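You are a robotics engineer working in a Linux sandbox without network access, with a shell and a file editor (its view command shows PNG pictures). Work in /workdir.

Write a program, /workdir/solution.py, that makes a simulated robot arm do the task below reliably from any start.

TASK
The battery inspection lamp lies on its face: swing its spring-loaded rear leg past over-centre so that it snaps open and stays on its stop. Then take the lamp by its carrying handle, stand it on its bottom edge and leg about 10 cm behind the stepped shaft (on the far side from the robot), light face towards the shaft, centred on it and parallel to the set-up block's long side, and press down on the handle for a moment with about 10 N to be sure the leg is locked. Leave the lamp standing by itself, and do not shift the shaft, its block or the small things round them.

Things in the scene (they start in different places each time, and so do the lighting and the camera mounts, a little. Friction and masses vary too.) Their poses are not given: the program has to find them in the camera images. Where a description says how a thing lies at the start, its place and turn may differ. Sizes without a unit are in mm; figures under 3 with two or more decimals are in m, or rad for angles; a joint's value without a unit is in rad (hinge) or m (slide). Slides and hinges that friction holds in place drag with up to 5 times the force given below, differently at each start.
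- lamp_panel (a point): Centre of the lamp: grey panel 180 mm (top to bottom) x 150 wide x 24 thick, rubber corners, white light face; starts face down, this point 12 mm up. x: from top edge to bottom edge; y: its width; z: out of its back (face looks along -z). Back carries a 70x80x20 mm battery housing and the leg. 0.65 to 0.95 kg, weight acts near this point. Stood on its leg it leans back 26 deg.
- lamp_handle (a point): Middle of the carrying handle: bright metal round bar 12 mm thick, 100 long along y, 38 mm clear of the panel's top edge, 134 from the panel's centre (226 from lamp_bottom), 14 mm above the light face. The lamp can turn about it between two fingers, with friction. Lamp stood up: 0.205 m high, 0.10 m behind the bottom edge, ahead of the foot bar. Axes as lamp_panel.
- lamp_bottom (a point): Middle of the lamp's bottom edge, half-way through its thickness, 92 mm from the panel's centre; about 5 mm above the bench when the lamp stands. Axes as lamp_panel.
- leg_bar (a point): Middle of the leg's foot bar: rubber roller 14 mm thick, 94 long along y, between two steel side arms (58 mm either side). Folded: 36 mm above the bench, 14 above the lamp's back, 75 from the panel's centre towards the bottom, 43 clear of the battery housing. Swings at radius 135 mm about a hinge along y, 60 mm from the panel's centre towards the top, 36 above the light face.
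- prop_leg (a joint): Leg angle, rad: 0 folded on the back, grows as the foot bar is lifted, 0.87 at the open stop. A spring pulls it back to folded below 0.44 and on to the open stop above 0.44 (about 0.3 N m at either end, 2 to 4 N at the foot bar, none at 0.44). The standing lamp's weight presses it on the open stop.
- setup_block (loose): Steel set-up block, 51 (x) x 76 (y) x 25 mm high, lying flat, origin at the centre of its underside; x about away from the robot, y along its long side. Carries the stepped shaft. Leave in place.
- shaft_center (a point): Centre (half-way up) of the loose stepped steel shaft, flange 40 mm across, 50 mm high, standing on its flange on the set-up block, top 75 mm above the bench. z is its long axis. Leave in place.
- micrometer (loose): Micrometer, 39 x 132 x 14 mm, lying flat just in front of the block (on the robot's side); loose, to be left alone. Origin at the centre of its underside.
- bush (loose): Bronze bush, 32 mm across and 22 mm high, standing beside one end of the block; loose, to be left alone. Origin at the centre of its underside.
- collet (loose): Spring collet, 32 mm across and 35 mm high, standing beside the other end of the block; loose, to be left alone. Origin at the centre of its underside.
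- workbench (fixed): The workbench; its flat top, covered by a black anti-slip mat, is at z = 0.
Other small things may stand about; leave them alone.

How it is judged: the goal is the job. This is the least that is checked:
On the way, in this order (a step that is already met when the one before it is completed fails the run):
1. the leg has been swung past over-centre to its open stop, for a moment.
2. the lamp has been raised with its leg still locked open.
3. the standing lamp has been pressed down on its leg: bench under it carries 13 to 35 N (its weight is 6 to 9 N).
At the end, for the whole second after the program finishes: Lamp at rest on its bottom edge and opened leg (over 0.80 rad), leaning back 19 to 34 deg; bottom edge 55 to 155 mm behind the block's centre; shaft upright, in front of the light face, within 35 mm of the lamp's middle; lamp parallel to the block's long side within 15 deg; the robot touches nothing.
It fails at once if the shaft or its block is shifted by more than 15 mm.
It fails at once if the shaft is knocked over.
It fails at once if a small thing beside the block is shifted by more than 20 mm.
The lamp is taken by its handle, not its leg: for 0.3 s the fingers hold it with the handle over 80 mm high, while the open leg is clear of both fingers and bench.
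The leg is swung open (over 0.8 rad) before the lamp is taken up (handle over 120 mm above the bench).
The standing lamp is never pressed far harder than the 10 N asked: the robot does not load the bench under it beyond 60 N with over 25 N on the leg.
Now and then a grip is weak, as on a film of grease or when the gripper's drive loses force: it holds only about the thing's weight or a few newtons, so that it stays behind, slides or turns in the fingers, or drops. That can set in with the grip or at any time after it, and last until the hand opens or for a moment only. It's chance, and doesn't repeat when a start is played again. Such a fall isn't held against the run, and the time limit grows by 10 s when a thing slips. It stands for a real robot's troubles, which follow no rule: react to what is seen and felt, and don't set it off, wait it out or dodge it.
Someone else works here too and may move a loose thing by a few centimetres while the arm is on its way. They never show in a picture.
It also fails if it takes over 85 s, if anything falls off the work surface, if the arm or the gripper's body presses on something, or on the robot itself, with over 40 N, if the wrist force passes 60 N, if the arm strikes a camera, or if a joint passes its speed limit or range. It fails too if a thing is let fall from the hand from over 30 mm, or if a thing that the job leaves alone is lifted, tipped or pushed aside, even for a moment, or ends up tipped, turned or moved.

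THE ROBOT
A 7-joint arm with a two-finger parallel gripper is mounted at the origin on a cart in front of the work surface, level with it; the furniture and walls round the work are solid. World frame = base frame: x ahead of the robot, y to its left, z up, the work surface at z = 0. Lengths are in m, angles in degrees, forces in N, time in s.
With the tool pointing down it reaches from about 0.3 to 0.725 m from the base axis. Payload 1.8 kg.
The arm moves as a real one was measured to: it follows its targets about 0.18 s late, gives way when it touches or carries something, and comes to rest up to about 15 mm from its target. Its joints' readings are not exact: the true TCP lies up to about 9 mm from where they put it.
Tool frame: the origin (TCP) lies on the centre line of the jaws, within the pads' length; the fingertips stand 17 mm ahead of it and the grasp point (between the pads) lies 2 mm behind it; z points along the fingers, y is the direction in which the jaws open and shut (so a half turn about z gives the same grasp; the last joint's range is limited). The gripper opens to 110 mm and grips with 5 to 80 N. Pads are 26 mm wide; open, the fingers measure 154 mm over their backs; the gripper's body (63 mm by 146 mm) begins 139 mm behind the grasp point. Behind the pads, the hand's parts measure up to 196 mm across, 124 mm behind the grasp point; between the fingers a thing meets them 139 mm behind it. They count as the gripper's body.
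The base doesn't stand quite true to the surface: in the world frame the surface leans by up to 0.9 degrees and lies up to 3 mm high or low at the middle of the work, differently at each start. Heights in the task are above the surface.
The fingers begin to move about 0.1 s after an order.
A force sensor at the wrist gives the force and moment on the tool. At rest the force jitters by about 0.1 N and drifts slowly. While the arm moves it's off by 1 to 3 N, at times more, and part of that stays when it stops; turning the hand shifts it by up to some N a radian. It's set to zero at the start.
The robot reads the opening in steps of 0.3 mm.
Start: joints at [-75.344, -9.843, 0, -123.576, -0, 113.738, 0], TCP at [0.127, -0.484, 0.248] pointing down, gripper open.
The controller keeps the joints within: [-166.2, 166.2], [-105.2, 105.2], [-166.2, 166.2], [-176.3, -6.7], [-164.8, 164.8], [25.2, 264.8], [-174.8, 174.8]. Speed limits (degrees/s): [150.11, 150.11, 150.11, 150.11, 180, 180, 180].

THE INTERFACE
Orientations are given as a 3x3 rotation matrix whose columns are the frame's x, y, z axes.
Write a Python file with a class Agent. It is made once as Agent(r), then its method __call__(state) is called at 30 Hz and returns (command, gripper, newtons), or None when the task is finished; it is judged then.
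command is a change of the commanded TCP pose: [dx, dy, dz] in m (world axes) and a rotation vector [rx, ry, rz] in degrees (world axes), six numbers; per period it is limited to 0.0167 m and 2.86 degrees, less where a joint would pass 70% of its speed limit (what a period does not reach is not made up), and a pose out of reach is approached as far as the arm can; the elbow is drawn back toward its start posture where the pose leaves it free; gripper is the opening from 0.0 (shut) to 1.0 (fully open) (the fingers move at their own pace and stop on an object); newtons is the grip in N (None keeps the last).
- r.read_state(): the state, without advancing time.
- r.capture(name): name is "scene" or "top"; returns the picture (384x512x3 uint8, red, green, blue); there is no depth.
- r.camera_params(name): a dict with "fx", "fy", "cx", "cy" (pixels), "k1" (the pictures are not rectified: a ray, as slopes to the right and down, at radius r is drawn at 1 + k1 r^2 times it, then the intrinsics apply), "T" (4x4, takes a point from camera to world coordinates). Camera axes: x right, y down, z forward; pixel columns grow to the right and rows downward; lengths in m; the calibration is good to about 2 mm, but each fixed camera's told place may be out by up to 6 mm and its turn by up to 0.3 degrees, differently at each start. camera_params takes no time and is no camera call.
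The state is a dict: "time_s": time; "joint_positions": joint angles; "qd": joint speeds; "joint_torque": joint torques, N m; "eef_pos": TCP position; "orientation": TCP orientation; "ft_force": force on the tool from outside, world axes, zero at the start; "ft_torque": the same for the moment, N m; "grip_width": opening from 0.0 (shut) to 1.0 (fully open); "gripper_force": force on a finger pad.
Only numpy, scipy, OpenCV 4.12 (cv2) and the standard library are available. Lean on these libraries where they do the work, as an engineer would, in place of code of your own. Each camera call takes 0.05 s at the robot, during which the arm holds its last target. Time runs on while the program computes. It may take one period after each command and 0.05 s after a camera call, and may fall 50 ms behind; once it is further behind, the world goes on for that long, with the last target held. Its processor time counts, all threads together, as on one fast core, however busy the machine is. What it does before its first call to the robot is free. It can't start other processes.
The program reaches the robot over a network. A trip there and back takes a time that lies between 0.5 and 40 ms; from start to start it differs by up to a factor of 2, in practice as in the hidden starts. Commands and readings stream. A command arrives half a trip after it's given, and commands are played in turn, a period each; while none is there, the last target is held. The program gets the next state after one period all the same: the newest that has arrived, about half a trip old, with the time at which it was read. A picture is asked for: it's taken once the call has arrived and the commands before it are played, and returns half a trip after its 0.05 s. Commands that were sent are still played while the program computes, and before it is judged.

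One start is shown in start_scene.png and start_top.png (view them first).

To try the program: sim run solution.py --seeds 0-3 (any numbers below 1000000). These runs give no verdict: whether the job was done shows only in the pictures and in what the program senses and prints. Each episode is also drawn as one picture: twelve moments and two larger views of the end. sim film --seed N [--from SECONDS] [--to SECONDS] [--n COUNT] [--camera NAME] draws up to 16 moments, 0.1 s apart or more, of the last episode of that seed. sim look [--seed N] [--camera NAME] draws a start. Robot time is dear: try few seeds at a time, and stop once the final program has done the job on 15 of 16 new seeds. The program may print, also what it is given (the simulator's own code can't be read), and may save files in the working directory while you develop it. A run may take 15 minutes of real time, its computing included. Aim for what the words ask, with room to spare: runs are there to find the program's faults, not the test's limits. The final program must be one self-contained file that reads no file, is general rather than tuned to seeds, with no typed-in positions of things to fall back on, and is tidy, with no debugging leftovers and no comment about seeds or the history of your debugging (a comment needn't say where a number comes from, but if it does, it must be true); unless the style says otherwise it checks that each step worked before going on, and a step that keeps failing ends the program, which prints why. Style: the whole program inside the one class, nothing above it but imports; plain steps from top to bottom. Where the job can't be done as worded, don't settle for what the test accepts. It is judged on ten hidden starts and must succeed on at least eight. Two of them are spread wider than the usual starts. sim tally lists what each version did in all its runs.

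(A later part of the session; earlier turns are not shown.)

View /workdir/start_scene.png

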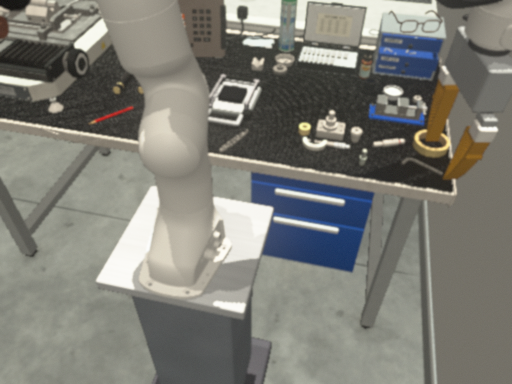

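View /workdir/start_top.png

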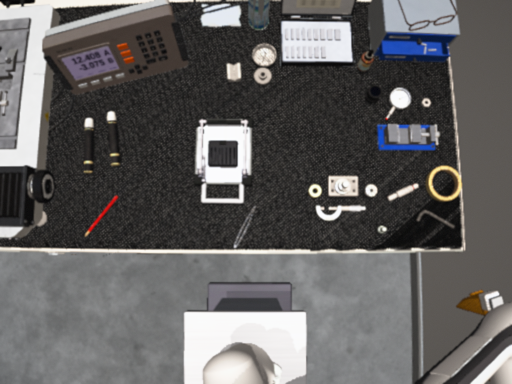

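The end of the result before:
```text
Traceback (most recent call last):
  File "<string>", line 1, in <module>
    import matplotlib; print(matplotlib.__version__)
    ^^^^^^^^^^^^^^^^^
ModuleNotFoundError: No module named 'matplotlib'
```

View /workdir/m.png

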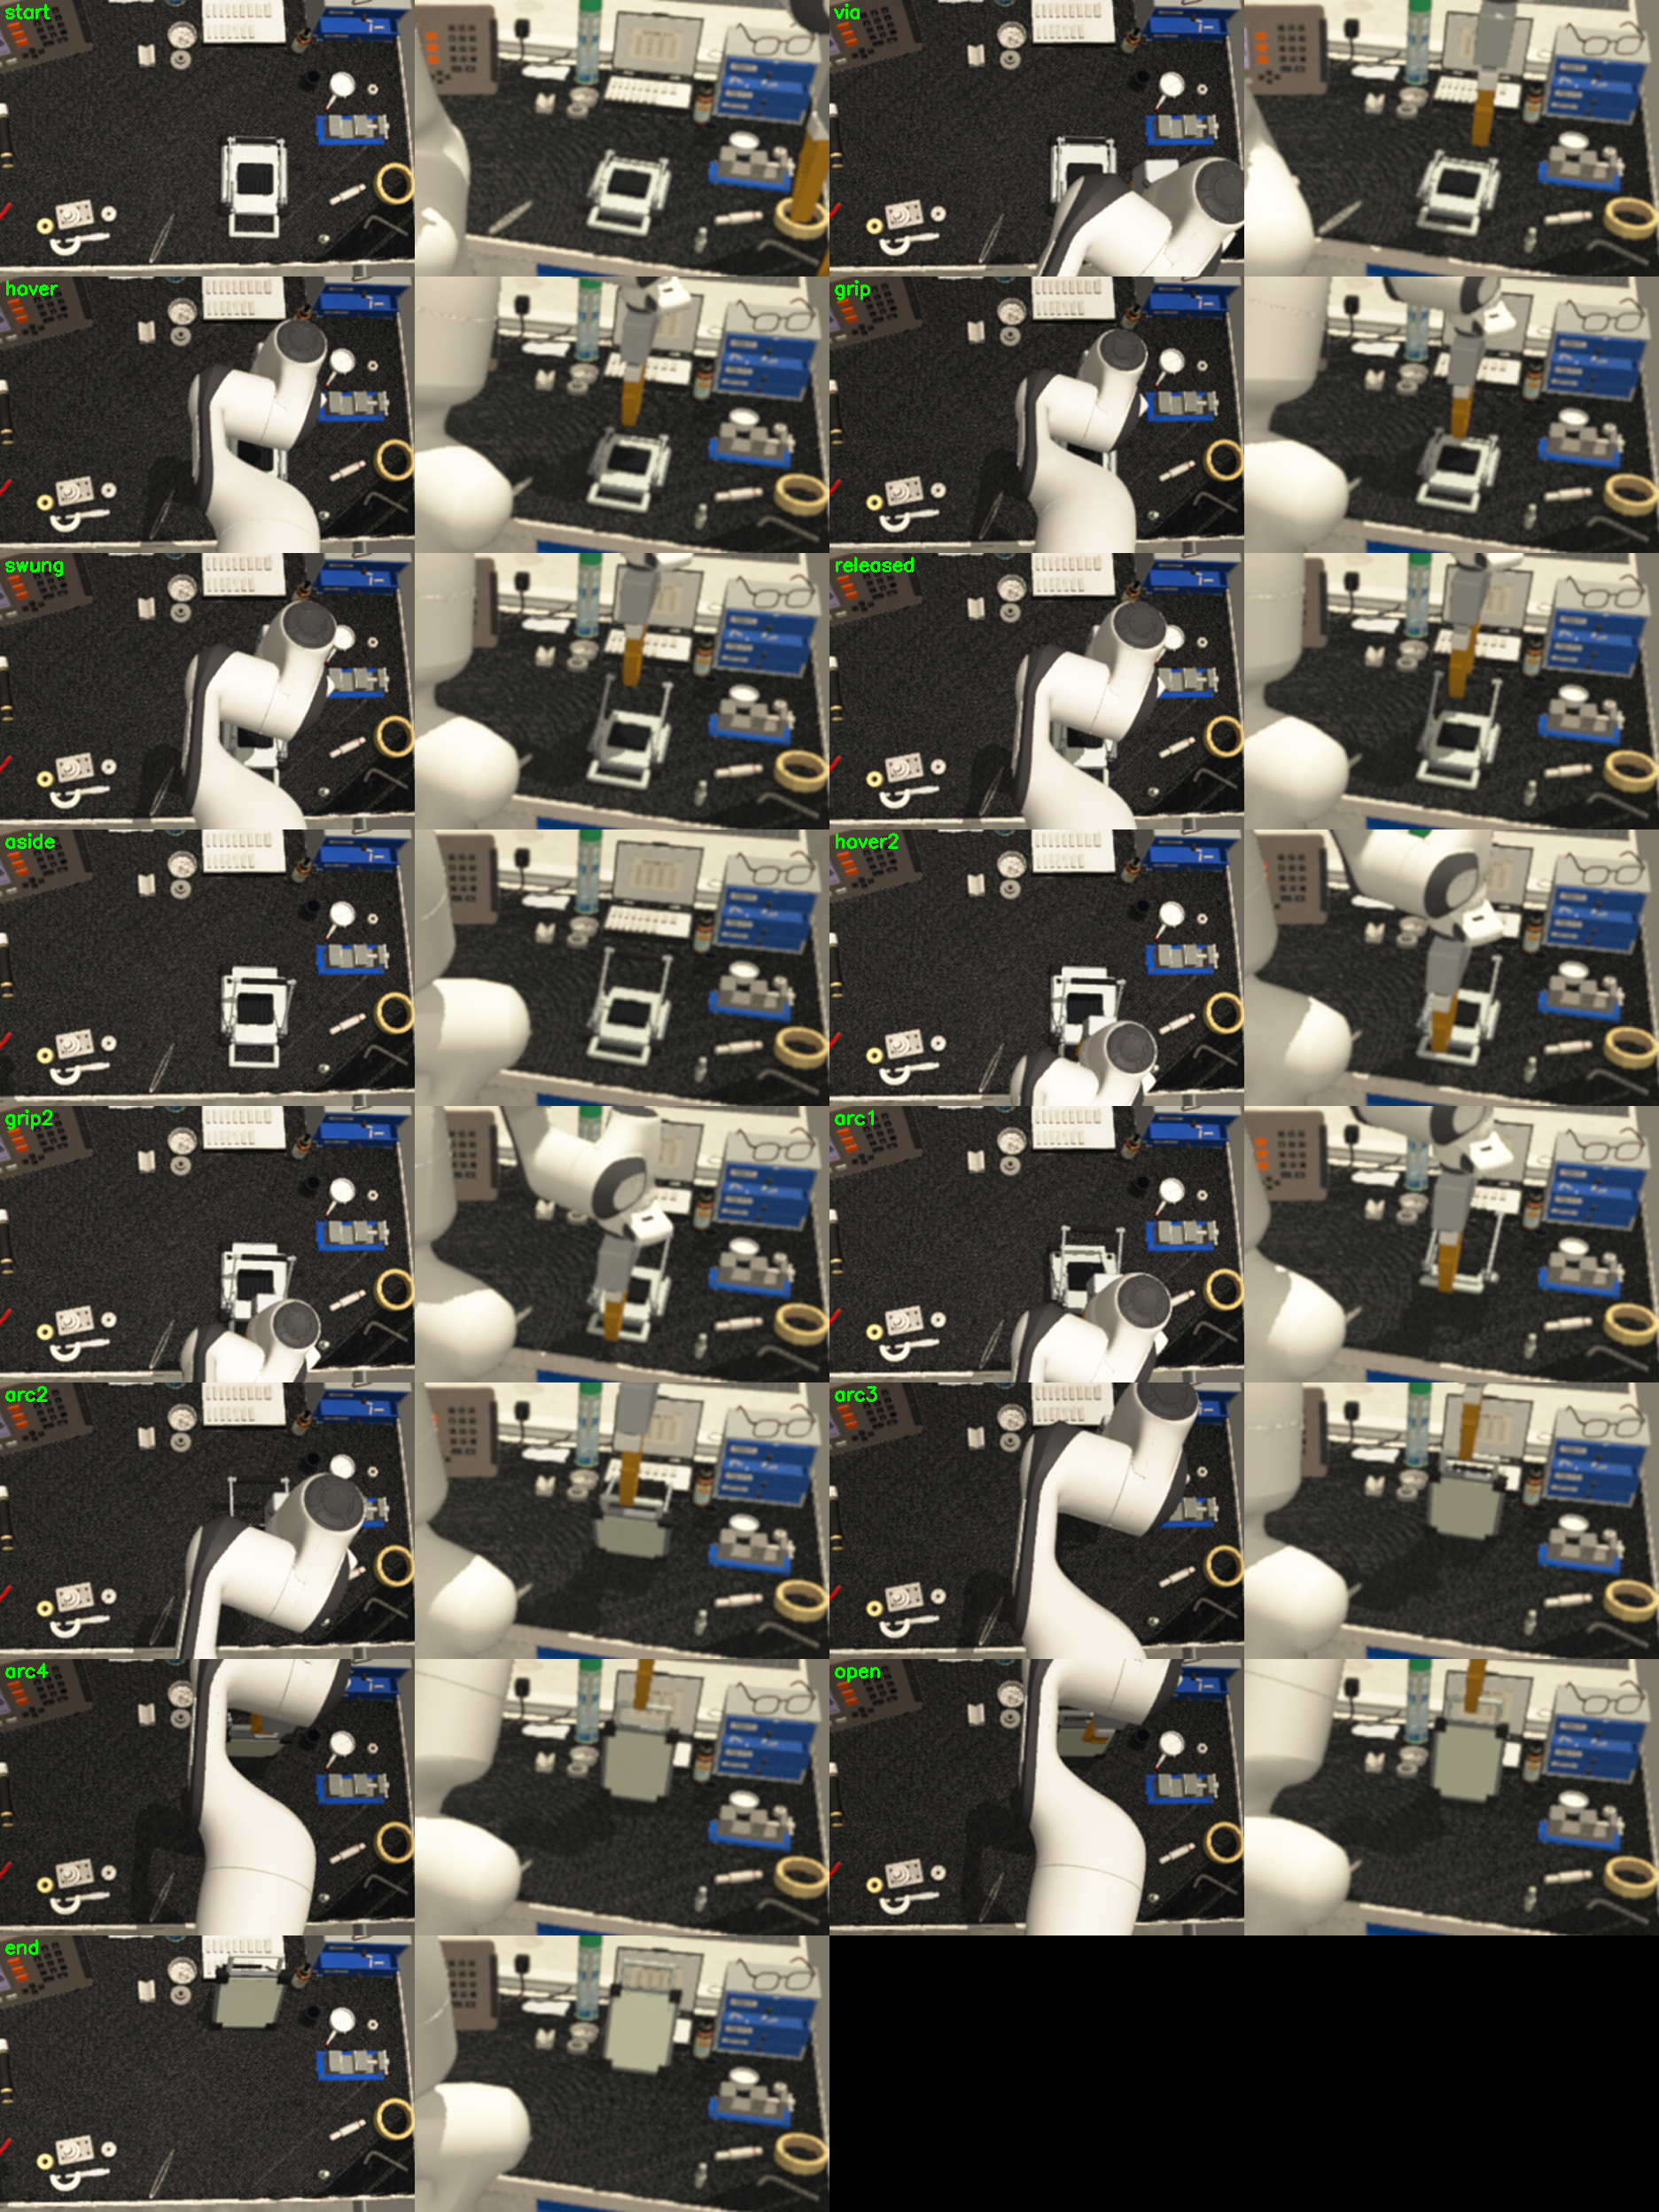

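```bash
cd /workdir; cat > lg.py <<'E'
import sys,pickle,numpy as np
np.set_printoptions(suppress=True,linewidth=200)
d=pickle.load(open('data/r%02d.pkl'%int(sys.argv[1]),'rb'))
t0,t1,k=float(sys.argv[2]),float(sys.argv[3]),int(sys.argv[4])
f=lambda v,p=1:' '.join('%*.*f'%(6,p,x) for x in v)
for e in [e for e in d['log'] if t0<=e[1]['time_s']<=t1][::k]:
    tag,st,ref,cmd=e[:4]
    print('%5.2f %-9s'%(st['time_s'],tag[:9]),'p',f(st['eef_pos']*1e3),'| c-p',f((cmd-st['eef_pos'])*1e3),'| F',f(st['ft_force']),'| M',f(st['ft_torque'],2),'| w %.1f g %.0f'%(st['grip_width']*110,st['gripper_force']))
E
python3 lg.py 0 5 16.2 5; python3 lg.py 0 24.5 37 3; sim film --seed 1 --from 28 --to 36 --n 16 --camera scene
```

```text
 5.01 unsettled p  578.2 -205.7   87.6 | c-p    5.7    2.0    5.3 | F   -1.1   -0.3    0.2 | M  -0.02  -0.05  -0.01 | w 44.1 g 0
 5.17 unsettled p  580.3 -205.7   89.0 | c-p    3.9    2.7    4.6 | F   -0.8   -0.4    0.3 | M  -0.02  -0.05  -0.01 | w 44.1 g 0
 5.34 unsettled p  581.8 -205.1   89.6 | c-p    2.1    2.6    4.2 | F   -0.8   -0.3    0.1 | M  -0.00  -0.04  -0.01 | w 44.1 g 0
 5.51 unsettled p  582.2 -204.4   89.4 | c-p    1.0    2.2    4.6 | F   -0.7   -0.4    0.2 | M  -0.01  -0.04  -0.02 | w 44.1 g 0
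 5.83 hover     p  581.9 -204.2   88.7 | c-p    0.9    2.0    4.2 | F   -0.9   -0.5    0.2 | M  -0.01  -0.04  -0.01 | w 44.1 g 0
 6.00 hover     p  581.8 -204.3   88.6 | c-p    1.0    2.1    0.9 | F   -1.5   -0.7    0.3 | M  -0.01  -0.05  -0.02 | w 44.1 g 0
 6.17 hover     p  581.5 -204.5   88.3 | c-p    1.3    2.4   -2.1 | F   -1.0   -0.6    0.0 | M  -0.01  -0.04  -0.02 | w 44.1 g 0
 6.33 hover     p  581.3 -204.6   87.9 | c-p    1.5    2.4   -5.1 | F   -1.3    0.0   -0.1 | M  -0.00  -0.05  -0.01 | w 44.1 g 0
 6.50 hover     p  581.0 -204.6   87.2 | c-p    1.8    2.4   -7.7 | F   -0.7   -0.6    0.2 | M  -0.00  -0.06  -0.01 | w 44.1 g 0
 6.67 hover     p  580.0 -204.2   84.7 | c-p    2.8    2.0   -8.5 | F   -1.0   -0.6    0.7 | M  -0.00  -0.06  -0.02 | w 44.1 g 0
 6.83 hover     p  578.8 -203.8   81.2 | c-p    4.0    1.6   -8.4 | F   -0.9   -0.1   -0.6 | M  -0.01  -0.06  -0.02 | w 44.1 g 0
 7.00 hover     p  578.8 -203.7   77.9 | c-p    4.0    1.5   -8.4 | F   -0.7   -0.4    0.2 | M  -0.01  -0.07  -0.01 | w 44.1 g 0
 7.17 hover     p  579.2 -203.7   74.7 | c-p    3.6    1.6   -8.5 | F   -1.1   -0.1   -0.1 | M  -0.01  -0.07  -0.02 | w 44.1 g 0
 7.33 hover     p  579.6 -203.8   71.4 | c-p    3.2    1.6   -8.6 | F   -1.1   -0.5    0.2 | M  -0.01  -0.07  -0.02 | w 44.1 g 0
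 7.50 hover     p  580.0 -203.9   68.2 | c-p    2.8    1.7   -8.7 | F   -0.9   -0.4    0.6 | M  -0.01  -0.07  -0.02 | w 44.1 g 0
 7.67 hover     p  580.4 -203.9   64.9 | c-p    2.4    1.8   -8.7 | F   -0.8   -1.1    0.1 | M  -0.01  -0.08  -0.00 | w 44.1 g 0
 7.83 hover     p  580.8 -204.0   61.7 | c-p    2.0    1.8   -8.8 | F   -1.2   -0.2    0.5 | M  -0.02  -0.08  -0.01 | w 44.1 g 0
 8.00 hover     p  581.1 -204.1   58.4 | c-p    1.7    1.9   -8.9 | F   -0.8   -0.2    0.6 | M  -0.01  -0.08  -0.01 | w 44.1 g 0
 8.17 hover     p  581.2 -204.1   55.0 | c-p    1.6    1.9   -8.8 | F   -0.6   -0.4    0.1 | M  -0.02  -0.08  -0.01 | w 44.1 g 0
 8.33 hover     p  581.3 -204.0   51.7 | c-p    1.5    1.8   -8.8 | F   -0.9   -0.6    0.2 | M  -0.02  -0.08  -0.01 | w 44.1 g 0
 8.50 hover     p  581.3 -204.0   48.3 | c-p    1.5    1.8   -8.8 | F   -0.4   -0.3    0.2 | M  -0.02  -0.08  -0.02 | w 44.1 g 0
 8.67 hover     p  581.3 -203.9   45.0 | c-p    1.5    1.8   -8.8 | F   -1.2   -0.1    0.1 | M  -0.02  -0.07  -0.01 | w 44.1 g 0
 8.83 hover     p  581.4 -203.9   41.7 | c-p    1.4    1.7   -8.8 | F   -0.8   -0.5    0.5 | M  -0.01  -0.07  -0.01 | w 44.1 g 0
 9.00 touch Tru p  581.5 -203.9   38.8 | c-p    1.3    1.8   -8.6 | F   -1.6   -0.0    4.7 | M   0.16   0.38  -0.03 | w 44.1 g 3
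 9.17 touch Tru p  581.5 -203.9   38.8 | c-p    1.3    1.7   -8.6 | F   -2.0   -0.3    4.9 | M   0.13   0.42  -0.02 | w 44.1 g 2
 9.33 touch Tru p  581.5 -203.9   38.8 | c-p    1.3    1.7   -8.6 | F   -1.8    0.0    5.5 | M   0.13   0.44  -0.02 | w 44.1 g 3
 9.50 rest      p  581.5 -203.9   38.7 | c-p    1.3    1.7   -8.3 | F   -1.8    0.2    5.5 | M   0.12   0.45  -0.02 | w 44.1 g 3
 9.67 rest      p  581.5 -203.9   38.7 | c-p    1.3    1.7   -0.2 | F   -1.8    0.1    5.8 | M   0.13   0.46  -0.02 | w 44.1 g 3
 9.83 rest      p  581.8 -204.0   39.4 | c-p    1.0    1.8    7.3 | F   -1.7   -0.2    1.6 | M   0.08   0.26  -0.01 | w 44.1 g 1
10.00 rest      p  582.5 -204.2   41.0 | c-p    0.3    2.0    6.0 | F   -0.6   -0.2   -0.2 | M  -0.01  -0.07  -0.01 | w 44.1 g 0
10.17 rest      p  583.5 -204.5   43.2 | c-p   -0.7    2.3    3.8 | F   -0.8   -0.3    0.9 | M  -0.02  -0.05  -0.01 | w 44.1 g 0
10.33 rest      p  583.7 -204.5   43.7 | c-p   -2.2    2.6    2.9 | F   -0.6   -0.4   -0.2 | M  -0.01  -0.06  -0.01 | w 44.1 g 0
10.50 rest      p  583.6 -204.7   43.7 | c-p   -3.4    2.9    2.6 | F   -0.7   -0.4    0.2 | M  -0.00  -0.06  -0.00 | w 44.1 g 0
10.67 rest      p  583.5 -204.9   43.6 | c-p   -4.6    3.4    2.2 | F   -0.7   -0.3    0.2 | M  -0.01  -0.07  -0.01 | w 44.1 g 0
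10.83 up        p  583.5 -205.1   43.6 | c-p   -4.5    3.6    2.3 | F   -0.6   -0.6   -0.1 | M  -0.01  -0.06  -0.00 | w 43.3 g 0
11.00 up        p  584.1 -205.2   43.7 | c-p   -5.1    3.7    2.2 | F    0.7   -1.0   -0.4 | M  -0.12  -0.56   0.04 | w 11.3 g 15
11.17 up        p  584.1 -205.1   43.7 | c-p   -5.1    3.7    2.2 | F    1.0   -1.0   -0.7 | M  -0.14  -0.52   0.03 | w 11.3 g 15
11.33 up        p  584.1 -205.1   43.7 | c-p   -5.1    3.7    2.2 | F    0.6   -0.7   -0.5 | M  -0.15  -0.51   0.03 | w 11.3 g 15
11.50 up        p  584.1 -205.1   43.7 | c-p   -5.1    3.7    2.2 | F    0.7   -0.7   -0.5 | M  -0.14  -0.52   0.03 | w 11.3 g 15
11.67 up        p  584.1 -205.1   43.7 | c-p   -5.1    3.7    2.2 | F    0.8   -0.9   -0.5 | M  -0.14  -0.52   0.03 | w 11.3 g 15
11.99 grip      p  584.1 -205.1   43.7 | c-p   -5.1    3.7    3.3 | F    1.0   -1.1    0.1 | M  -0.15  -0.52   0.02 | w 11.3 g 15
12.16 grip      p  584.1 -205.2   43.7 | c-p   -5.2    3.7    6.4 | F    0.9   -0.7   -0.8 | M  -0.15  -0.56   0.03 | w 11.3 g 15
12.32 grip      p  584.1 -205.2   43.8 | c-p   -5.5    3.7   11.3 | F    1.1   -0.8   -2.8 | M  -0.17  -0.61   0.03 | w 11.3 g 15
12.49 grip      p  584.2 -205.2   44.5 | c-p   -6.2    3.8   17.4 | F   -0.3   -0.4   -2.8 | M  -0.03  -0.24   0.03 | w 11.3 g 15
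12.66 grip      p  584.2 -205.2   48.4 | c-p   -7.4    3.8   21.7 | F   -0.3   -0.5   -3.1 | M  -0.02  -0.34   0.03 | w 11.3 g 15
12.82 grip      p  583.8 -205.3   56.1 | c-p   -9.0    3.9   23.0 | F   -0.2   -0.2   -3.1 | M   0.01  -0.35   0.04 | w 11.3 g 15
12.99 grip      p  582.6 -205.3   65.8 | c-p  -10.6    4.0   22.9 | F    0.3   -0.8   -3.0 | M   0.06  -0.33   0.04 | w 11.3 g 15
13.16 grip      p  580.8 -205.2   76.0 | c-p  -12.3    4.1   22.1 | F   -1.0    0.2   -2.7 | M   0.11  -0.28   0.04 | w 11.3 g 15
13.32 grip      p  578.0 -205.2   86.4 | c-p  -13.8    4.1   20.7 | F   -0.1    0.6   -3.0 | M   0.13  -0.25   0.03 | w 11.3 g 15
13.49 grip      p  574.5 -205.1   96.6 | c-p  -14.8    4.1   18.7 | F   -1.3   -0.1   -2.1 | M   0.16  -0.25   0.03 | w 11.3 g 15
13.66 grip      p  570.5 -204.9  106.1 | c-p  -15.2    4.0   16.1 | F    0.0    0.1   -1.5 | M   0.18  -0.22   0.04 | w 11.3 g 15
13.82 grip      p  566.2 -204.7  114.5 | c-p  -14.8    4.0   13.2 | F   -0.1    0.2   -2.2 | M   0.19  -0.21   0.03 | w 11.3 g 15
13.99 grip      p  562.1 -204.5  121.5 | c-p  -13.9    3.8   10.2 | F   -0.1    0.2   -0.8 | M   0.19  -0.20   0.04 | w 11.3 g 15
14.16 grip      p  558.6 -204.4  126.8 | c-p  -12.4    3.7    7.3 | F   -0.4    0.6    0.1 | M   0.19  -0.25   0.03 | w 11.3 g 15
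14.32 grip      p  556.0 -204.2  130.4 | c-p  -10.5    3.6    4.5 | F   -0.7    0.4    0.0 | M   0.20  -0.29   0.03 | w 11.3 g 15
14.49 grip      p  554.6 -204.1  132.3 | c-p   -9.1    3.5    2.6 | F   -0.7    0.4   -0.2 | M   0.18  -0.25   0.03 | w 11.3 g 15
14.66 grip      p  554.2 -204.1  132.6 | c-p   -8.8    3.5    2.3 | F   -0.5    0.3   -0.4 | M   0.16  -0.30   0.03 | w 11.3 g 15
14.82 grip      p  554.2 -204.1  132.6 | c-p   -8.8    3.5    2.3 | F   -0.4   -0.0   -0.1 | M   0.16  -0.31   0.03 | w 11.3 g 15
15.15 swung     p  554.2 -204.1  132.6 | c-p   -8.8    3.5    2.3 | F   -0.4    0.1    0.1 | M   0.14  -0.21   0.01 | w 11.9 g 6
15.32 swung     p  552.6 -204.7  132.6 | c-p   -7.1    4.1    2.3 | F   -0.7   -0.1   -0.4 | M  -0.01  -0.03  -0.01 | w 66.8 g 0
15.48 swung     p  552.4 -205.1  132.7 | c-p   -6.9    4.5    2.2 | F   -0.6   -0.4    0.0 | M  -0.00  -0.05  -0.01 | w 87.4 g 0
15.65 swung     p  552.4 -205.1  132.7 | c-p   -6.9    4.5    2.2 | F   -0.6   -0.4   -0.0 | M   0.00  -0.05  -0.01 | w 87.9 g 0
15.82 swung     p  552.4 -205.1  132.7 | c-p   -6.9    4.5    2.2 | F   -0.5   -0.5   -0.2 | M   0.00  -0.05  -0.01 | w 87.9 g 0
15.98 swung     p  552.4 -205.1  132.7 | c-p   -6.9    4.5    2.2 | F   -0.7   -0.3    0.1 | M   0.01  -0.05  -0.01 | w 87.9 g 0
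24.52 hover2    p  373.8 -199.4   43.5 | c-p    2.2   -0.2   -8.5 | F   -0.2   -0.3   -0.3 | M  -0.01  -0.07  -0.01 | w 39.7 g 0
24.62 hover2    p  374.0 -199.5   41.6 | c-p    2.0   -0.1   -8.6 | F   -1.0   -0.0   -0.3 | M  -0.01  -0.07  -0.00 | w 39.7 g 0
24.73 hover2    p  374.2 -199.6   39.6 | c-p    1.8   -0.0   -8.6 | F   -0.4   -0.0    0.4 | M  -0.02  -0.07  -0.01 | w 39.7 g 0
24.82 hover2    p  374.3 -199.7   37.7 | c-p    1.7    0.0   -8.7 | F   -0.7   -0.1    0.0 | M  -0.02  -0.07  -0.01 | w 39.7 g 0
24.93 hover2    p  374.5 -199.8   35.7 | c-p    1.5    0.1   -8.7 | F   -0.7   -0.3   -0.0 | M  -0.00  -0.07  -0.01 | w 39.7 g 0
25.02 hover2    p  374.6 -199.8   33.7 | c-p    1.4    0.2   -8.7 | F   -0.3   -0.4    0.3 | M  -0.01  -0.07  -0.01 | w 39.7 g 0
25.12 hover2    p  374.8 -199.9   31.7 | c-p    1.2    0.3   -8.8 | F   -0.5   -0.3    0.3 | M  -0.01  -0.08  -0.00 | w 39.7 g 0
25.23 hover2    p  374.9 -200.0   29.8 | c-p    1.1    0.3   -8.8 | F   -0.9   -0.4    0.3 | M  -0.01  -0.07  -0.01 | w 39.7 g 0
25.32 hover2    p  375.0 -200.0   27.8 | c-p    0.9    0.4   -8.8 | F   -0.3   -0.4    0.4 | M  -0.01  -0.07  -0.00 | w 39.7 g 0
25.43 hover2    p  375.2 -200.1   25.8 | c-p    0.8    0.4   -8.8 | F   -1.1   -0.2    0.6 | M  -0.01  -0.08  -0.01 | w 39.7 g 0
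25.52 hover2    p  375.3 -200.1   23.8 | c-p    0.7    0.5   -8.8 | F   -0.6   -0.5   -0.1 | M  -0.00  -0.07  -0.00 | w 39.7 g 0
25.62 hover2    p  375.4 -200.2   21.8 | c-p    0.6    0.5   -8.8 | F   -0.5   -0.6   -0.1 | M  -0.00  -0.08  -0.01 | w 39.7 g 0
25.73 hover2    p  375.5 -200.2   19.8 | c-p    0.5    0.5   -8.8 | F   -0.4   -0.6    0.1 | M  -0.02  -0.07  -0.01 | w 39.7 g 0
25.82 touch Tru p  375.7 -200.3   19.1 | c-p    0.3    0.6   -8.1 | F   -3.2    0.8    8.5 | M   0.46   0.87  -0.02 | w 39.7 g 4
25.93 touch Tru p  375.7 -200.3   19.1 | c-p    0.3    0.6   -8.1 | F   -2.9    1.2    8.4 | M   0.46   0.88  -0.02 | w 39.7 g 4
26.02 touch Tru p  375.7 -200.3   19.1 | c-p    0.3    0.6   -8.1 | F   -3.3    1.0    8.1 | M   0.45   0.88  -0.02 | w 39.7 g 4
26.12 touch Tru p  375.7 -200.3   19.1 | c-p    0.3    0.6   -6.0 | F   -3.1    1.2    8.2 | M   0.44   0.86  -0.01 | w 39.7 g 4
26.23 touch Tru p  375.6 -200.3   19.1 | c-p    0.3    0.6   -0.9 | F   -3.3    0.9    8.3 | M   0.43   0.85  -0.01 | w 39.7 g 4
26.32 touch Tru p  375.7 -200.3   19.1 | c-p    0.3    0.7    4.1 | F   -3.1    1.2    7.3 | M   0.47   0.90  -0.01 | w 39.7 g 4
26.43 touch Tru p  375.9 -200.4   19.4 | c-p    0.1    0.8    6.0 | F   -2.9    0.6    3.3 | M   0.36   0.66  -0.01 | w 39.7 g 2
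26.52 touch Tru p  376.1 -200.5   19.7 | c-p   -0.1    0.8    5.7 | F   -0.9   -0.4    0.0 | M  -0.01  -0.07  -0.02 | w 39.7 g 0
26.62 touch Tru p  376.3 -200.6   20.0 | c-p   -0.3    0.9    5.4 | F   -0.8   -0.4    0.1 | M  -0.01  -0.08  -0.01 | w 39.7 g 0
26.73 touch Tru p  376.4 -200.6   20.1 | c-p   -0.4    1.0    5.2 | F   -0.7   -0.4    0.2 | M  -0.01  -0.07  -0.01 | w 39.7 g 0
26.82 touch Tru p  376.4 -200.6   20.2 | c-p   -1.5    1.4    5.4 | F   -0.7   -0.5    0.0 | M  -0.00  -0.06  -0.01 | w 39.7 g 0
26.93 touch Tru p  376.4 -200.6   20.2 | c-p   -2.7    1.9    5.7 | F   -0.8   -0.4    0.7 | M  -0.00  -0.07  -0.00 | w 39.7 g 0
27.02 touch Tru p  376.4 -200.7   20.3 | c-p   -3.9    2.5    5.7 | F   -0.6   -0.3    0.1 | M   0.00  -0.06  -0.01 | w 39.7 g 0
27.12 touch Tru p  376.5 -200.9   20.6 | c-p   -5.3    3.2    5.6 | F   -0.9   -0.8    0.2 | M  -0.01  -0.06  -0.01 | w 39.7 g 0
27.23 touch Tru p  376.7 -201.1   21.0 | c-p   -6.7    4.0    5.3 | F   -0.7   -0.6   -0.0 | M  -0.01  -0.07  -0.01 | w 39.7 g 0
27.32 up        p  376.9 -201.3   21.3 | c-p   -6.8    4.2    4.9 | F   -0.6   -0.4   -0.0 | M  -0.02  -0.07  -0.01 | w 39.7 g 0
27.43 up        p  376.5 -201.2   21.5 | c-p   -6.5    4.1    4.7 | F   -0.6   -0.3    0.2 | M  -0.00  -0.06  -0.01 | w 32.7 g 0
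27.52 up        p  375.3 -200.8   21.5 | c-p   -5.2    3.7    4.7 | F    1.1   -0.8   -2.9 | M   0.02  -0.74   0.03 | w 8.3 g 40
27.62 up        p  375.3 -200.6   21.6 | c-p   -5.2    3.5    4.7 | F    0.5   -1.6   -2.4 | M  -0.46  -0.45   0.00 | w 8.3 g 40
27.73 up        p  375.3 -200.6   21.5 | c-p   -5.2    3.4    4.7 | F    0.4   -0.9   -2.7 | M  -0.25  -0.48   0.02 | w 8.3 g 40
27.82 up        p  375.3 -200.6   21.5 | c-p   -5.2    3.4    4.7 | F    0.3   -0.9   -2.2 | M  -0.25  -0.48   0.01 | w 8.3 g 40
27.93 up        p  375.3 -200.6   21.5 | c-p   -5.2    3.4    4.7 | F    0.6   -1.0   -2.2 | M  -0.24  -0.48   0.01 | w 8.3 g 40
28.02 up        p  375.3 -200.6   21.5 | c-p   -5.2    3.4    4.7 | F    0.5   -0.9   -2.6 | M  -0.24  -0.49   0.01 | w 8.3 g 40
28.12 up        p  375.3 -200.6   21.5 | c-p   -5.2    3.4    4.7 | F    0.4   -1.2   -2.7 | M  -0.24  -0.49   0.02 | w 8.3 g 40
28.23 up        p  375.3 -200.6   21.5 | c-p   -5.2    3.4    4.7 | F    0.5   -1.1   -2.4 | M  -0.24  -0.49   0.01 | w 8.3 g 40
28.48 grip2     p  375.3 -200.6   21.5 | c-p   -4.9    3.4   16.1 | F    0.3   -1.1   -2.4 | M  -0.24  -0.49   0.02 | w 8.3 g 40
28.58 grip2     p  375.4 -200.6   21.7 | c-p   -4.2    3.4   27.4 | F    0.9   -1.2   -4.3 | M  -0.20  -0.49   0.04 | w 8.3 g 40
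28.68 grip2     p  375.4 -200.2   24.2 | c-p   -2.7    2.9   36.2 | F    1.5   -0.6   -5.3 | M  -0.18  -0.72   0.01 | w 8.3 g 40
28.78 grip2     p  375.3 -199.3   31.0 | c-p   -0.6    2.0   40.8 | F    2.5   -0.6   -4.4 | M  -0.20  -0.66  -0.04 | w 8.3 g 40
28.88 grip2     p  374.8 -198.3   41.0 | c-p    2.4    0.9   42.1 | F    1.6   -1.7   -4.3 | M  -0.21  -0.39  -0.08 | w 8.3 g 40
28.98 grip2     p  374.3 -197.5   52.3 | c-p    6.1    0.1   41.8 | F    0.4   -0.8   -5.6 | M  -0.24  -0.10  -0.09 | w 8.3 g 40
29.08 grip2     p  374.2 -197.0   63.6 | c-p    9.9   -0.5   41.5 | F    0.4   -1.7   -6.3 | M  -0.22  -0.00  -0.08 | w 8.3 g 40
29.18 grip2     p  375.4 -196.7   74.4 | c-p   12.9   -0.9   41.3 | F   -0.7   -0.5   -5.5 | M  -0.25   0.07  -0.09 | w 8.3 g 40
29.28 grip2     p  377.8 -196.8   85.0 | c-p   15.3   -0.9   41.3 | F   -0.3   -1.0   -6.5 | M  -0.25   0.12  -0.09 | w 8.3 g 40
29.38 grip2     p  381.2 -197.3   95.4 | c-p   17.2   -0.6   41.1 | F   -0.0   -0.3   -6.3 | M  -0.24   0.05  -0.09 | w 8.3 g 40
29.48 grip2     p  385.2 -197.9  105.7 | c-p   13.2    0.0   30.9 | F   -0.2   -0.9   -6.4 | M  -0.21   0.03  -0.10 | w 8.3 g 40
29.58 grip2     p  389.4 -198.7  115.0 | c-p    9.0    0.8   21.5 | F    1.4   -1.2   -5.8 | M  -0.20   0.08  -0.09 | w 8.3 g 40
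29.68 grip2     p  391.9 -199.2  120.2 | c-p    6.5    1.3   16.3 | F    0.9   -0.5   -5.8 | M  -0.19   0.02  -0.08 | w 8.3 g 40
29.78 grip2     p  392.5 -199.3  121.4 | c-p    5.9    1.4   15.1 | F    0.3   -1.0   -5.9 | M  -0.24   0.04  -0.10 | w 8.3 g 40
30.04 arc1      p  392.5 -199.3  121.4 | c-p   11.7    1.2   25.2 | F    0.5   -1.0   -6.1 | M  -0.24  -0.04  -0.09 | w 8.3 g 40
30.14 arc1      p  392.7 -199.3  121.9 | c-p   17.8    1.1   34.4 | F   -0.2   -1.0   -7.3 | M  -0.27   0.08  -0.10 | w 8.3 g 40
30.24 arc1      p  394.5 -199.4  125.8 | c-p   22.7    1.0   39.9 | F   -0.3   -0.4   -7.1 | M  -0.26   0.22  -0.10 | w 8.3 g 40
30.34 arc1      p  399.0 -199.9  133.6 | c-p   25.5    1.4   41.1 | F    0.6   -1.2   -7.3 | M  -0.26   0.21  -0.10 | w 8.3 g 40
30.44 arc1      p  405.3 -200.8  143.8 | c-p   26.8    2.0   39.7 | F    1.2   -0.9   -6.1 | M  -0.28   0.16  -0.08 | w 8.3 g 40
30.54 arc1      p  412.2 -201.4  154.7 | c-p   28.0    2.5   37.1 | F    0.3   -1.4   -7.3 | M  -0.21   0.07  -0.06 | w 8.3 g 40
30.64 arc1      p  418.7 -201.6  165.4 | c-p   29.9    2.4   34.2 | F    0.3   -0.4   -6.0 | M  -0.14   0.08  -0.04 | w 8.3 g 40
30.74 arc1      p  425.0 -201.5  175.4 | c-p   32.5    2.1   31.7 | F   -1.1   -0.7   -6.9 | M  -0.09   0.25  -0.02 | w 8.3 g 40
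30.84 arc1      p  431.8 -201.3  184.1 | c-p   35.0    1.7   30.0 | F   -0.7   -0.9   -6.7 | M  -0.09   0.26  -0.02 | w 8.3 g 40
30.94 arc1      p  439.4 -201.3  191.6 | c-p   36.8    1.4   29.1 | F    0.0   -1.1   -8.3 | M  -0.08   0.29  -0.02 | w 8.3 g 40
31.04 arc1      p  447.9 -201.4  198.1 | c-p   28.4    1.5   22.6 | F   -0.9   -0.5   -7.3 | M  -0.08   0.33  -0.03 | w 8.3 g 40
31.14 arc1      p  456.1 -201.7  203.4 | c-p   20.1    1.8   17.3 | F   -0.3   -0.7   -6.4 | M  -0.08   0.37  -0.04 | w 8.3 g 40
31.24 arc1      p  460.6 -201.9  206.1 | c-p   15.6    2.1   14.6 | F   -0.8   -0.3   -5.0 | M  -0.04   0.56  -0.03 | w 8.3 g 40
31.34 arc1      p  461.7 -202.2  206.7 | c-p   14.5    2.3   14.0 | F   -1.5   -0.3   -4.9 | M   0.03   0.59   0.00 | w 8.3 g 40
31.60 arc2      p  462.0 -202.2  206.9 | c-p   24.1    2.0   19.9 | F   -1.4   -0.5   -5.5 | M  -0.02   0.54  -0.02 | w 8.3 g 40
31.70 arc2      p  462.5 -202.1  207.3 | c-p   33.7    1.7   25.1 | F   -2.1   -0.9   -7.3 | M  -0.11   0.58  -0.02 | w 8.3 g 40
31.80 arc2      p  466.9 -202.3  209.9 | c-p   39.8    1.6   27.5 | F   -1.4   -0.7   -7.6 | M  -0.12   0.45  -0.03 | w 8.3 g 40
31.90 arc2      p  475.2 -202.4  214.4 | c-p   42.0    1.5   27.6 | F   -0.9   -1.1   -7.5 | M  -0.12   0.44  -0.03 | w 8.3 g 40
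32.00 arc2      p  485.4 -202.4  219.3 | c-p   42.6    1.2   26.6 | F   -1.1   -1.0   -8.0 | M  -0.16   0.37  -0.02 | w 8.3 g 40
32.10 arc2      p  496.0 -202.3  223.8 | c-p   43.0    0.8   25.6 | F   -1.4   -0.3   -6.9 | M  -0.15   0.62  -0.04 | w 8.3 g 40
32.20 arc2      p  506.6 -202.3  227.6 | c-p   43.6    0.5   24.8 | F   -1.2   -0.9   -7.8 | M  -0.07   0.42  -0.05 | w 8.3 g 40
32.30 arc2      p  517.1 -202.3  230.7 | c-p   44.3    0.2   24.0 | F   -1.4   -0.5   -7.8 | M  -0.13   0.60  -0.04 | w 8.3 g 40
32.40 arc2      p  527.8 -202.2  233.1 | c-p   45.0   -0.2   23.3 | F   -1.0   -0.4   -9.4 | M   0.01   0.47  -0.01 | w 8.3 g 40
32.50 arc2      p  539.2 -201.9  235.0 | c-p   45.0   -0.8   22.6 | F   -1.1   -0.3   -8.4 | M   0.04   0.36   0.00 | w 8.3 g 40
32.60 arc2      p  551.1 -201.7  236.7 | c-p   33.0   -1.0   20.9 | F   -0.4   -0.9   -8.9 | M  -0.10   0.32  -0.01 | w 8.3 g 40
32.70 arc2      p  562.3 -201.9  237.8 | c-p   21.9   -0.7   19.8 | F    0.1   -0.4   -7.8 | M  -0.01   0.11  -0.00 | w 8.3 g 40
32.80 arc2      p  569.3 -202.2  237.5 | c-p   14.9   -0.4   20.1 | F    0.4    0.3   -7.9 | M  -0.00   0.02  -0.00 | w 8.3 g 40
32.90 arc2      p  572.4 -202.7  236.8 | c-p   11.8    0.0   20.8 | F    0.1   -0.1   -8.2 | M  -0.09   0.17  -0.01 | w 8.3 g 40
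33.16 arc3      p  572.1 -202.6  237.0 | c-p   23.5   -0.3   21.2 | F   -1.0   -0.3   -8.2 | M  -0.04   0.33  -0.01 | w 8.3 g 40
33.26 arc3      p  572.6 -202.6  237.7 | c-p   34.4   -0.6   20.6 | F   -1.3   -0.6   -8.0 | M  -0.07   0.50  -0.00 | w 8.3 g 40
33.36 arc3      p  576.7 -202.6  239.2 | c-p   41.7   -0.9   18.5 | F   -2.2   -0.5   -8.3 | M  -0.10   0.62  -0.01 | w 8.3 g 40
33.46 arc3      p  584.8 -202.3  240.3 | c-p   45.0   -1.5   16.2 | F   -1.1   -0.1   -8.0 | M  -0.07   0.50  -0.01 | w 8.3 g 40
33.56 arc3      p  595.8 -201.9  240.4 | c-p   45.2   -2.2   14.5 | F   -2.0    0.9   -8.6 | M  -0.06   0.37  -0.00 | w 8.3 g 40
33.66 arc3      p  607.8 -201.5  239.2 | c-p   44.3   -2.9   13.5 | F   -0.4    0.9   -7.5 | M  -0.07   0.31  -0.00 | w 8.3 g 40
33.76 arc3      p  619.8 -201.3  236.9 | c-p   43.4   -3.4   12.9 | F   -0.7   -0.3   -9.2 | M  -0.07   0.29  -0.01 | w 8.3 g 40
33.86 arc3      p  631.2 -201.1  234.1 | c-p   42.7   -3.8   12.3 | F   -0.3    0.1   -8.1 | M  -0.09   0.30  -0.00 | w 8.3 g 40
33.96 arc3      p  642.0 -200.8  232.0 | c-p   42.7   -4.5   10.5 | F   -2.7    1.5   -0.2 | M   0.91   1.30  -0.08 | w 8.3 g 40
34.06 arc3      p  651.4 -199.3  233.7 | c-p   43.7   -6.2    4.3 | F   -2.6    1.3   -1.4 | M   0.57   1.06  -0.07 | w 8.3 g 40
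34.16 arc3      p  660.9 -198.2  234.8 | c-p   34.1   -7.3    3.2 | F   -3.4    1.7   -0.2 | M   0.64   1.22  -0.09 | w 8.3 g 40
34.26 arc3      p  670.0 -197.4  235.4 | c-p   25.0   -8.1    2.6 | F   -2.7    2.1    2.7 | M   0.81   1.17  -0.10 | w 8.3 g 40
34.36 arc3      p  676.2 -196.8  235.9 | c-p   18.8   -8.7    2.1 | F   -2.1    1.9    2.1 | M   0.80   1.06  -0.10 | w 8.3 g 40
34.46 arc3      p  679.1 -196.8  236.2 | c-p   15.9   -8.7    1.8 | F   -2.5    2.0    1.5 | M   0.65   1.18  -0.10 | w 8.3 g 40
34.72 arc4      p  681.1 -197.5  236.7 | c-p   14.0   -8.0    1.3 | F   -2.5    1.9    1.0 | M   0.66   1.11  -0.10 | w 8.3 g 40
34.82 arc4      p  681.6 -197.7  236.8 | c-p   13.4   -7.8    1.1 | F   -0.9   -0.7   -0.2 | M  -0.19  -0.01  -0.00 | w 15.2 g 0
34.92 arc4      p  683.4 -199.8  237.7 | c-p   11.6   -5.7    0.3 | F   -0.6   -0.9    0.6 | M  -0.10  -0.09   0.00 | w 46.2 g 0
35.02 arc4      p  686.1 -201.3  238.1 | c-p    8.9   -4.2   -0.1 | F    0.3   -0.5    0.0 | M   0.13  -0.48   0.00 | w 53.9 g 1
35.12 arc4      p  687.0 -201.5  237.9 | c-p    8.0   -4.0    0.1 | F    0.5    0.1    0.3 | M   0.23  -0.43   0.00 | w 54.9 g 0
35.22 arc4      p  687.4 -201.4  237.9 | c-p    7.6   -4.1    0.1 | F    0.0    0.3    0.1 | M   0.20  -0.37   0.00 | w 54.9 g 0
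35.32 arc4      p  687.5 -201.4  237.9 | c-p    7.5   -4.1    0.1 | F    0.1    0.4   -0.1 | M   0.19  -0.34  -0.00 | w 54.9 g 0
35.42 arc4      p  687.5 -201.4  237.9 | c-p    7.5   -4.1    0.1 | F   -0.2    0.5    0.2 | M   0.19  -0.34   0.01 | w 54.9 g 0
35.52 arc4      p  687.5 -201.5  237.9 | c-p    7.5   -4.0    0.1 | F   -0.2    0.3    0.0 | M   0.22  -0.34   0.01 | w 54.9 g 0
35.62 arc4      p  687.5 -201.5  237.9 | c-p    7.5   -4.0    0.1 | F    0.0    0.7    0.2 | M   0.22  -0.34  -0.00 | w 54.9 g 0
35.88 open      p  687.5 -201.5  237.9 | c-p    7.5   -4.0   11.8 | F    0.1    0.6    0.3 | M   0.22  -0.34  -0.00 | w 54.9 g 0
35.98 open      p  687.9 -201.7  238.4 | c-p    7.1   -3.8   39.5 | F   -0.5    0.4   -1.2 | M   0.08  -0.21  -0.00 | w 54.9 g 0
36.08 open      p  689.0 -203.1  244.5 | c-p    6.1   -2.4   61.8 | F   -0.2   -0.3   -2.9 | M  -0.06  -0.17  -0.01 | w 54.9 g 0
36.17 open      p  687.7 -204.2  263.1 | c-p    7.3   -1.3   54.9 | F   -1.0   -1.0   -2.8 | M  -0.09  -0.13  -0.01 | w 54.9 g 0
36.27 open      p  685.5 -204.8  291.5 | c-p    8.1    1.6   26.4 | F   -0.8   -0.6    0.3 | M  -0.07  -0.09  -0.01 | w 54.9 g 0
36.38 open      p  683.9 -204.7  315.6 | c-p    5.8    8.4    2.1 | F   -0.6   -2.4    4.1 | M  -0.07   0.00  -0.01 | w 54.9 g 0
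36.48 open      p  683.8 -203.5  325.7 | c-p   -0.7   18.4   -8.2 | F   -1.6   -1.0    2.6 | M  -0.08   0.08  -0.01 | w 54.9 g 0
36.58 open      p  684.5 -199.5  324.7 | c-p  -10.5   29.8   -7.6 | F   -1.4   -1.2    1.4 | M  -0.12   0.02   0.00 | w 54.9 g 0
36.67 open      p  685.7 -191.7  320.2 | c-p  -23.0   41.5   -3.6 | F   -0.4   -1.9    1.0 | M  -0.16  -0.08  -0.01 | w 54.9 g 0
36.77 open      p  685.6 -179.5  315.9 | c-p  -36.4   52.3    0.1 | F    0.9   -1.0   -0.7 | M  -0.16  -0.15   0.01 | w 54.9 g 0
36.88 open      p  681.7 -162.5  314.7 | c-p  -47.8   61.5    0.7 | F    0.2   -1.9   -0.3 | M  -0.16  -0.16  -0.01 | w 54.9 g 0
36.98 open      p  673.4 -140.4  316.3 | c-p  -56.3   68.3   -1.7 | F   -1.1   -1.2    0.9 | M  -0.15  -0.15   0.00 | w 54.9 g 0
picture: /workdir/pics/part_0_1.png
```

View /workdir/pics/part_0_1.png

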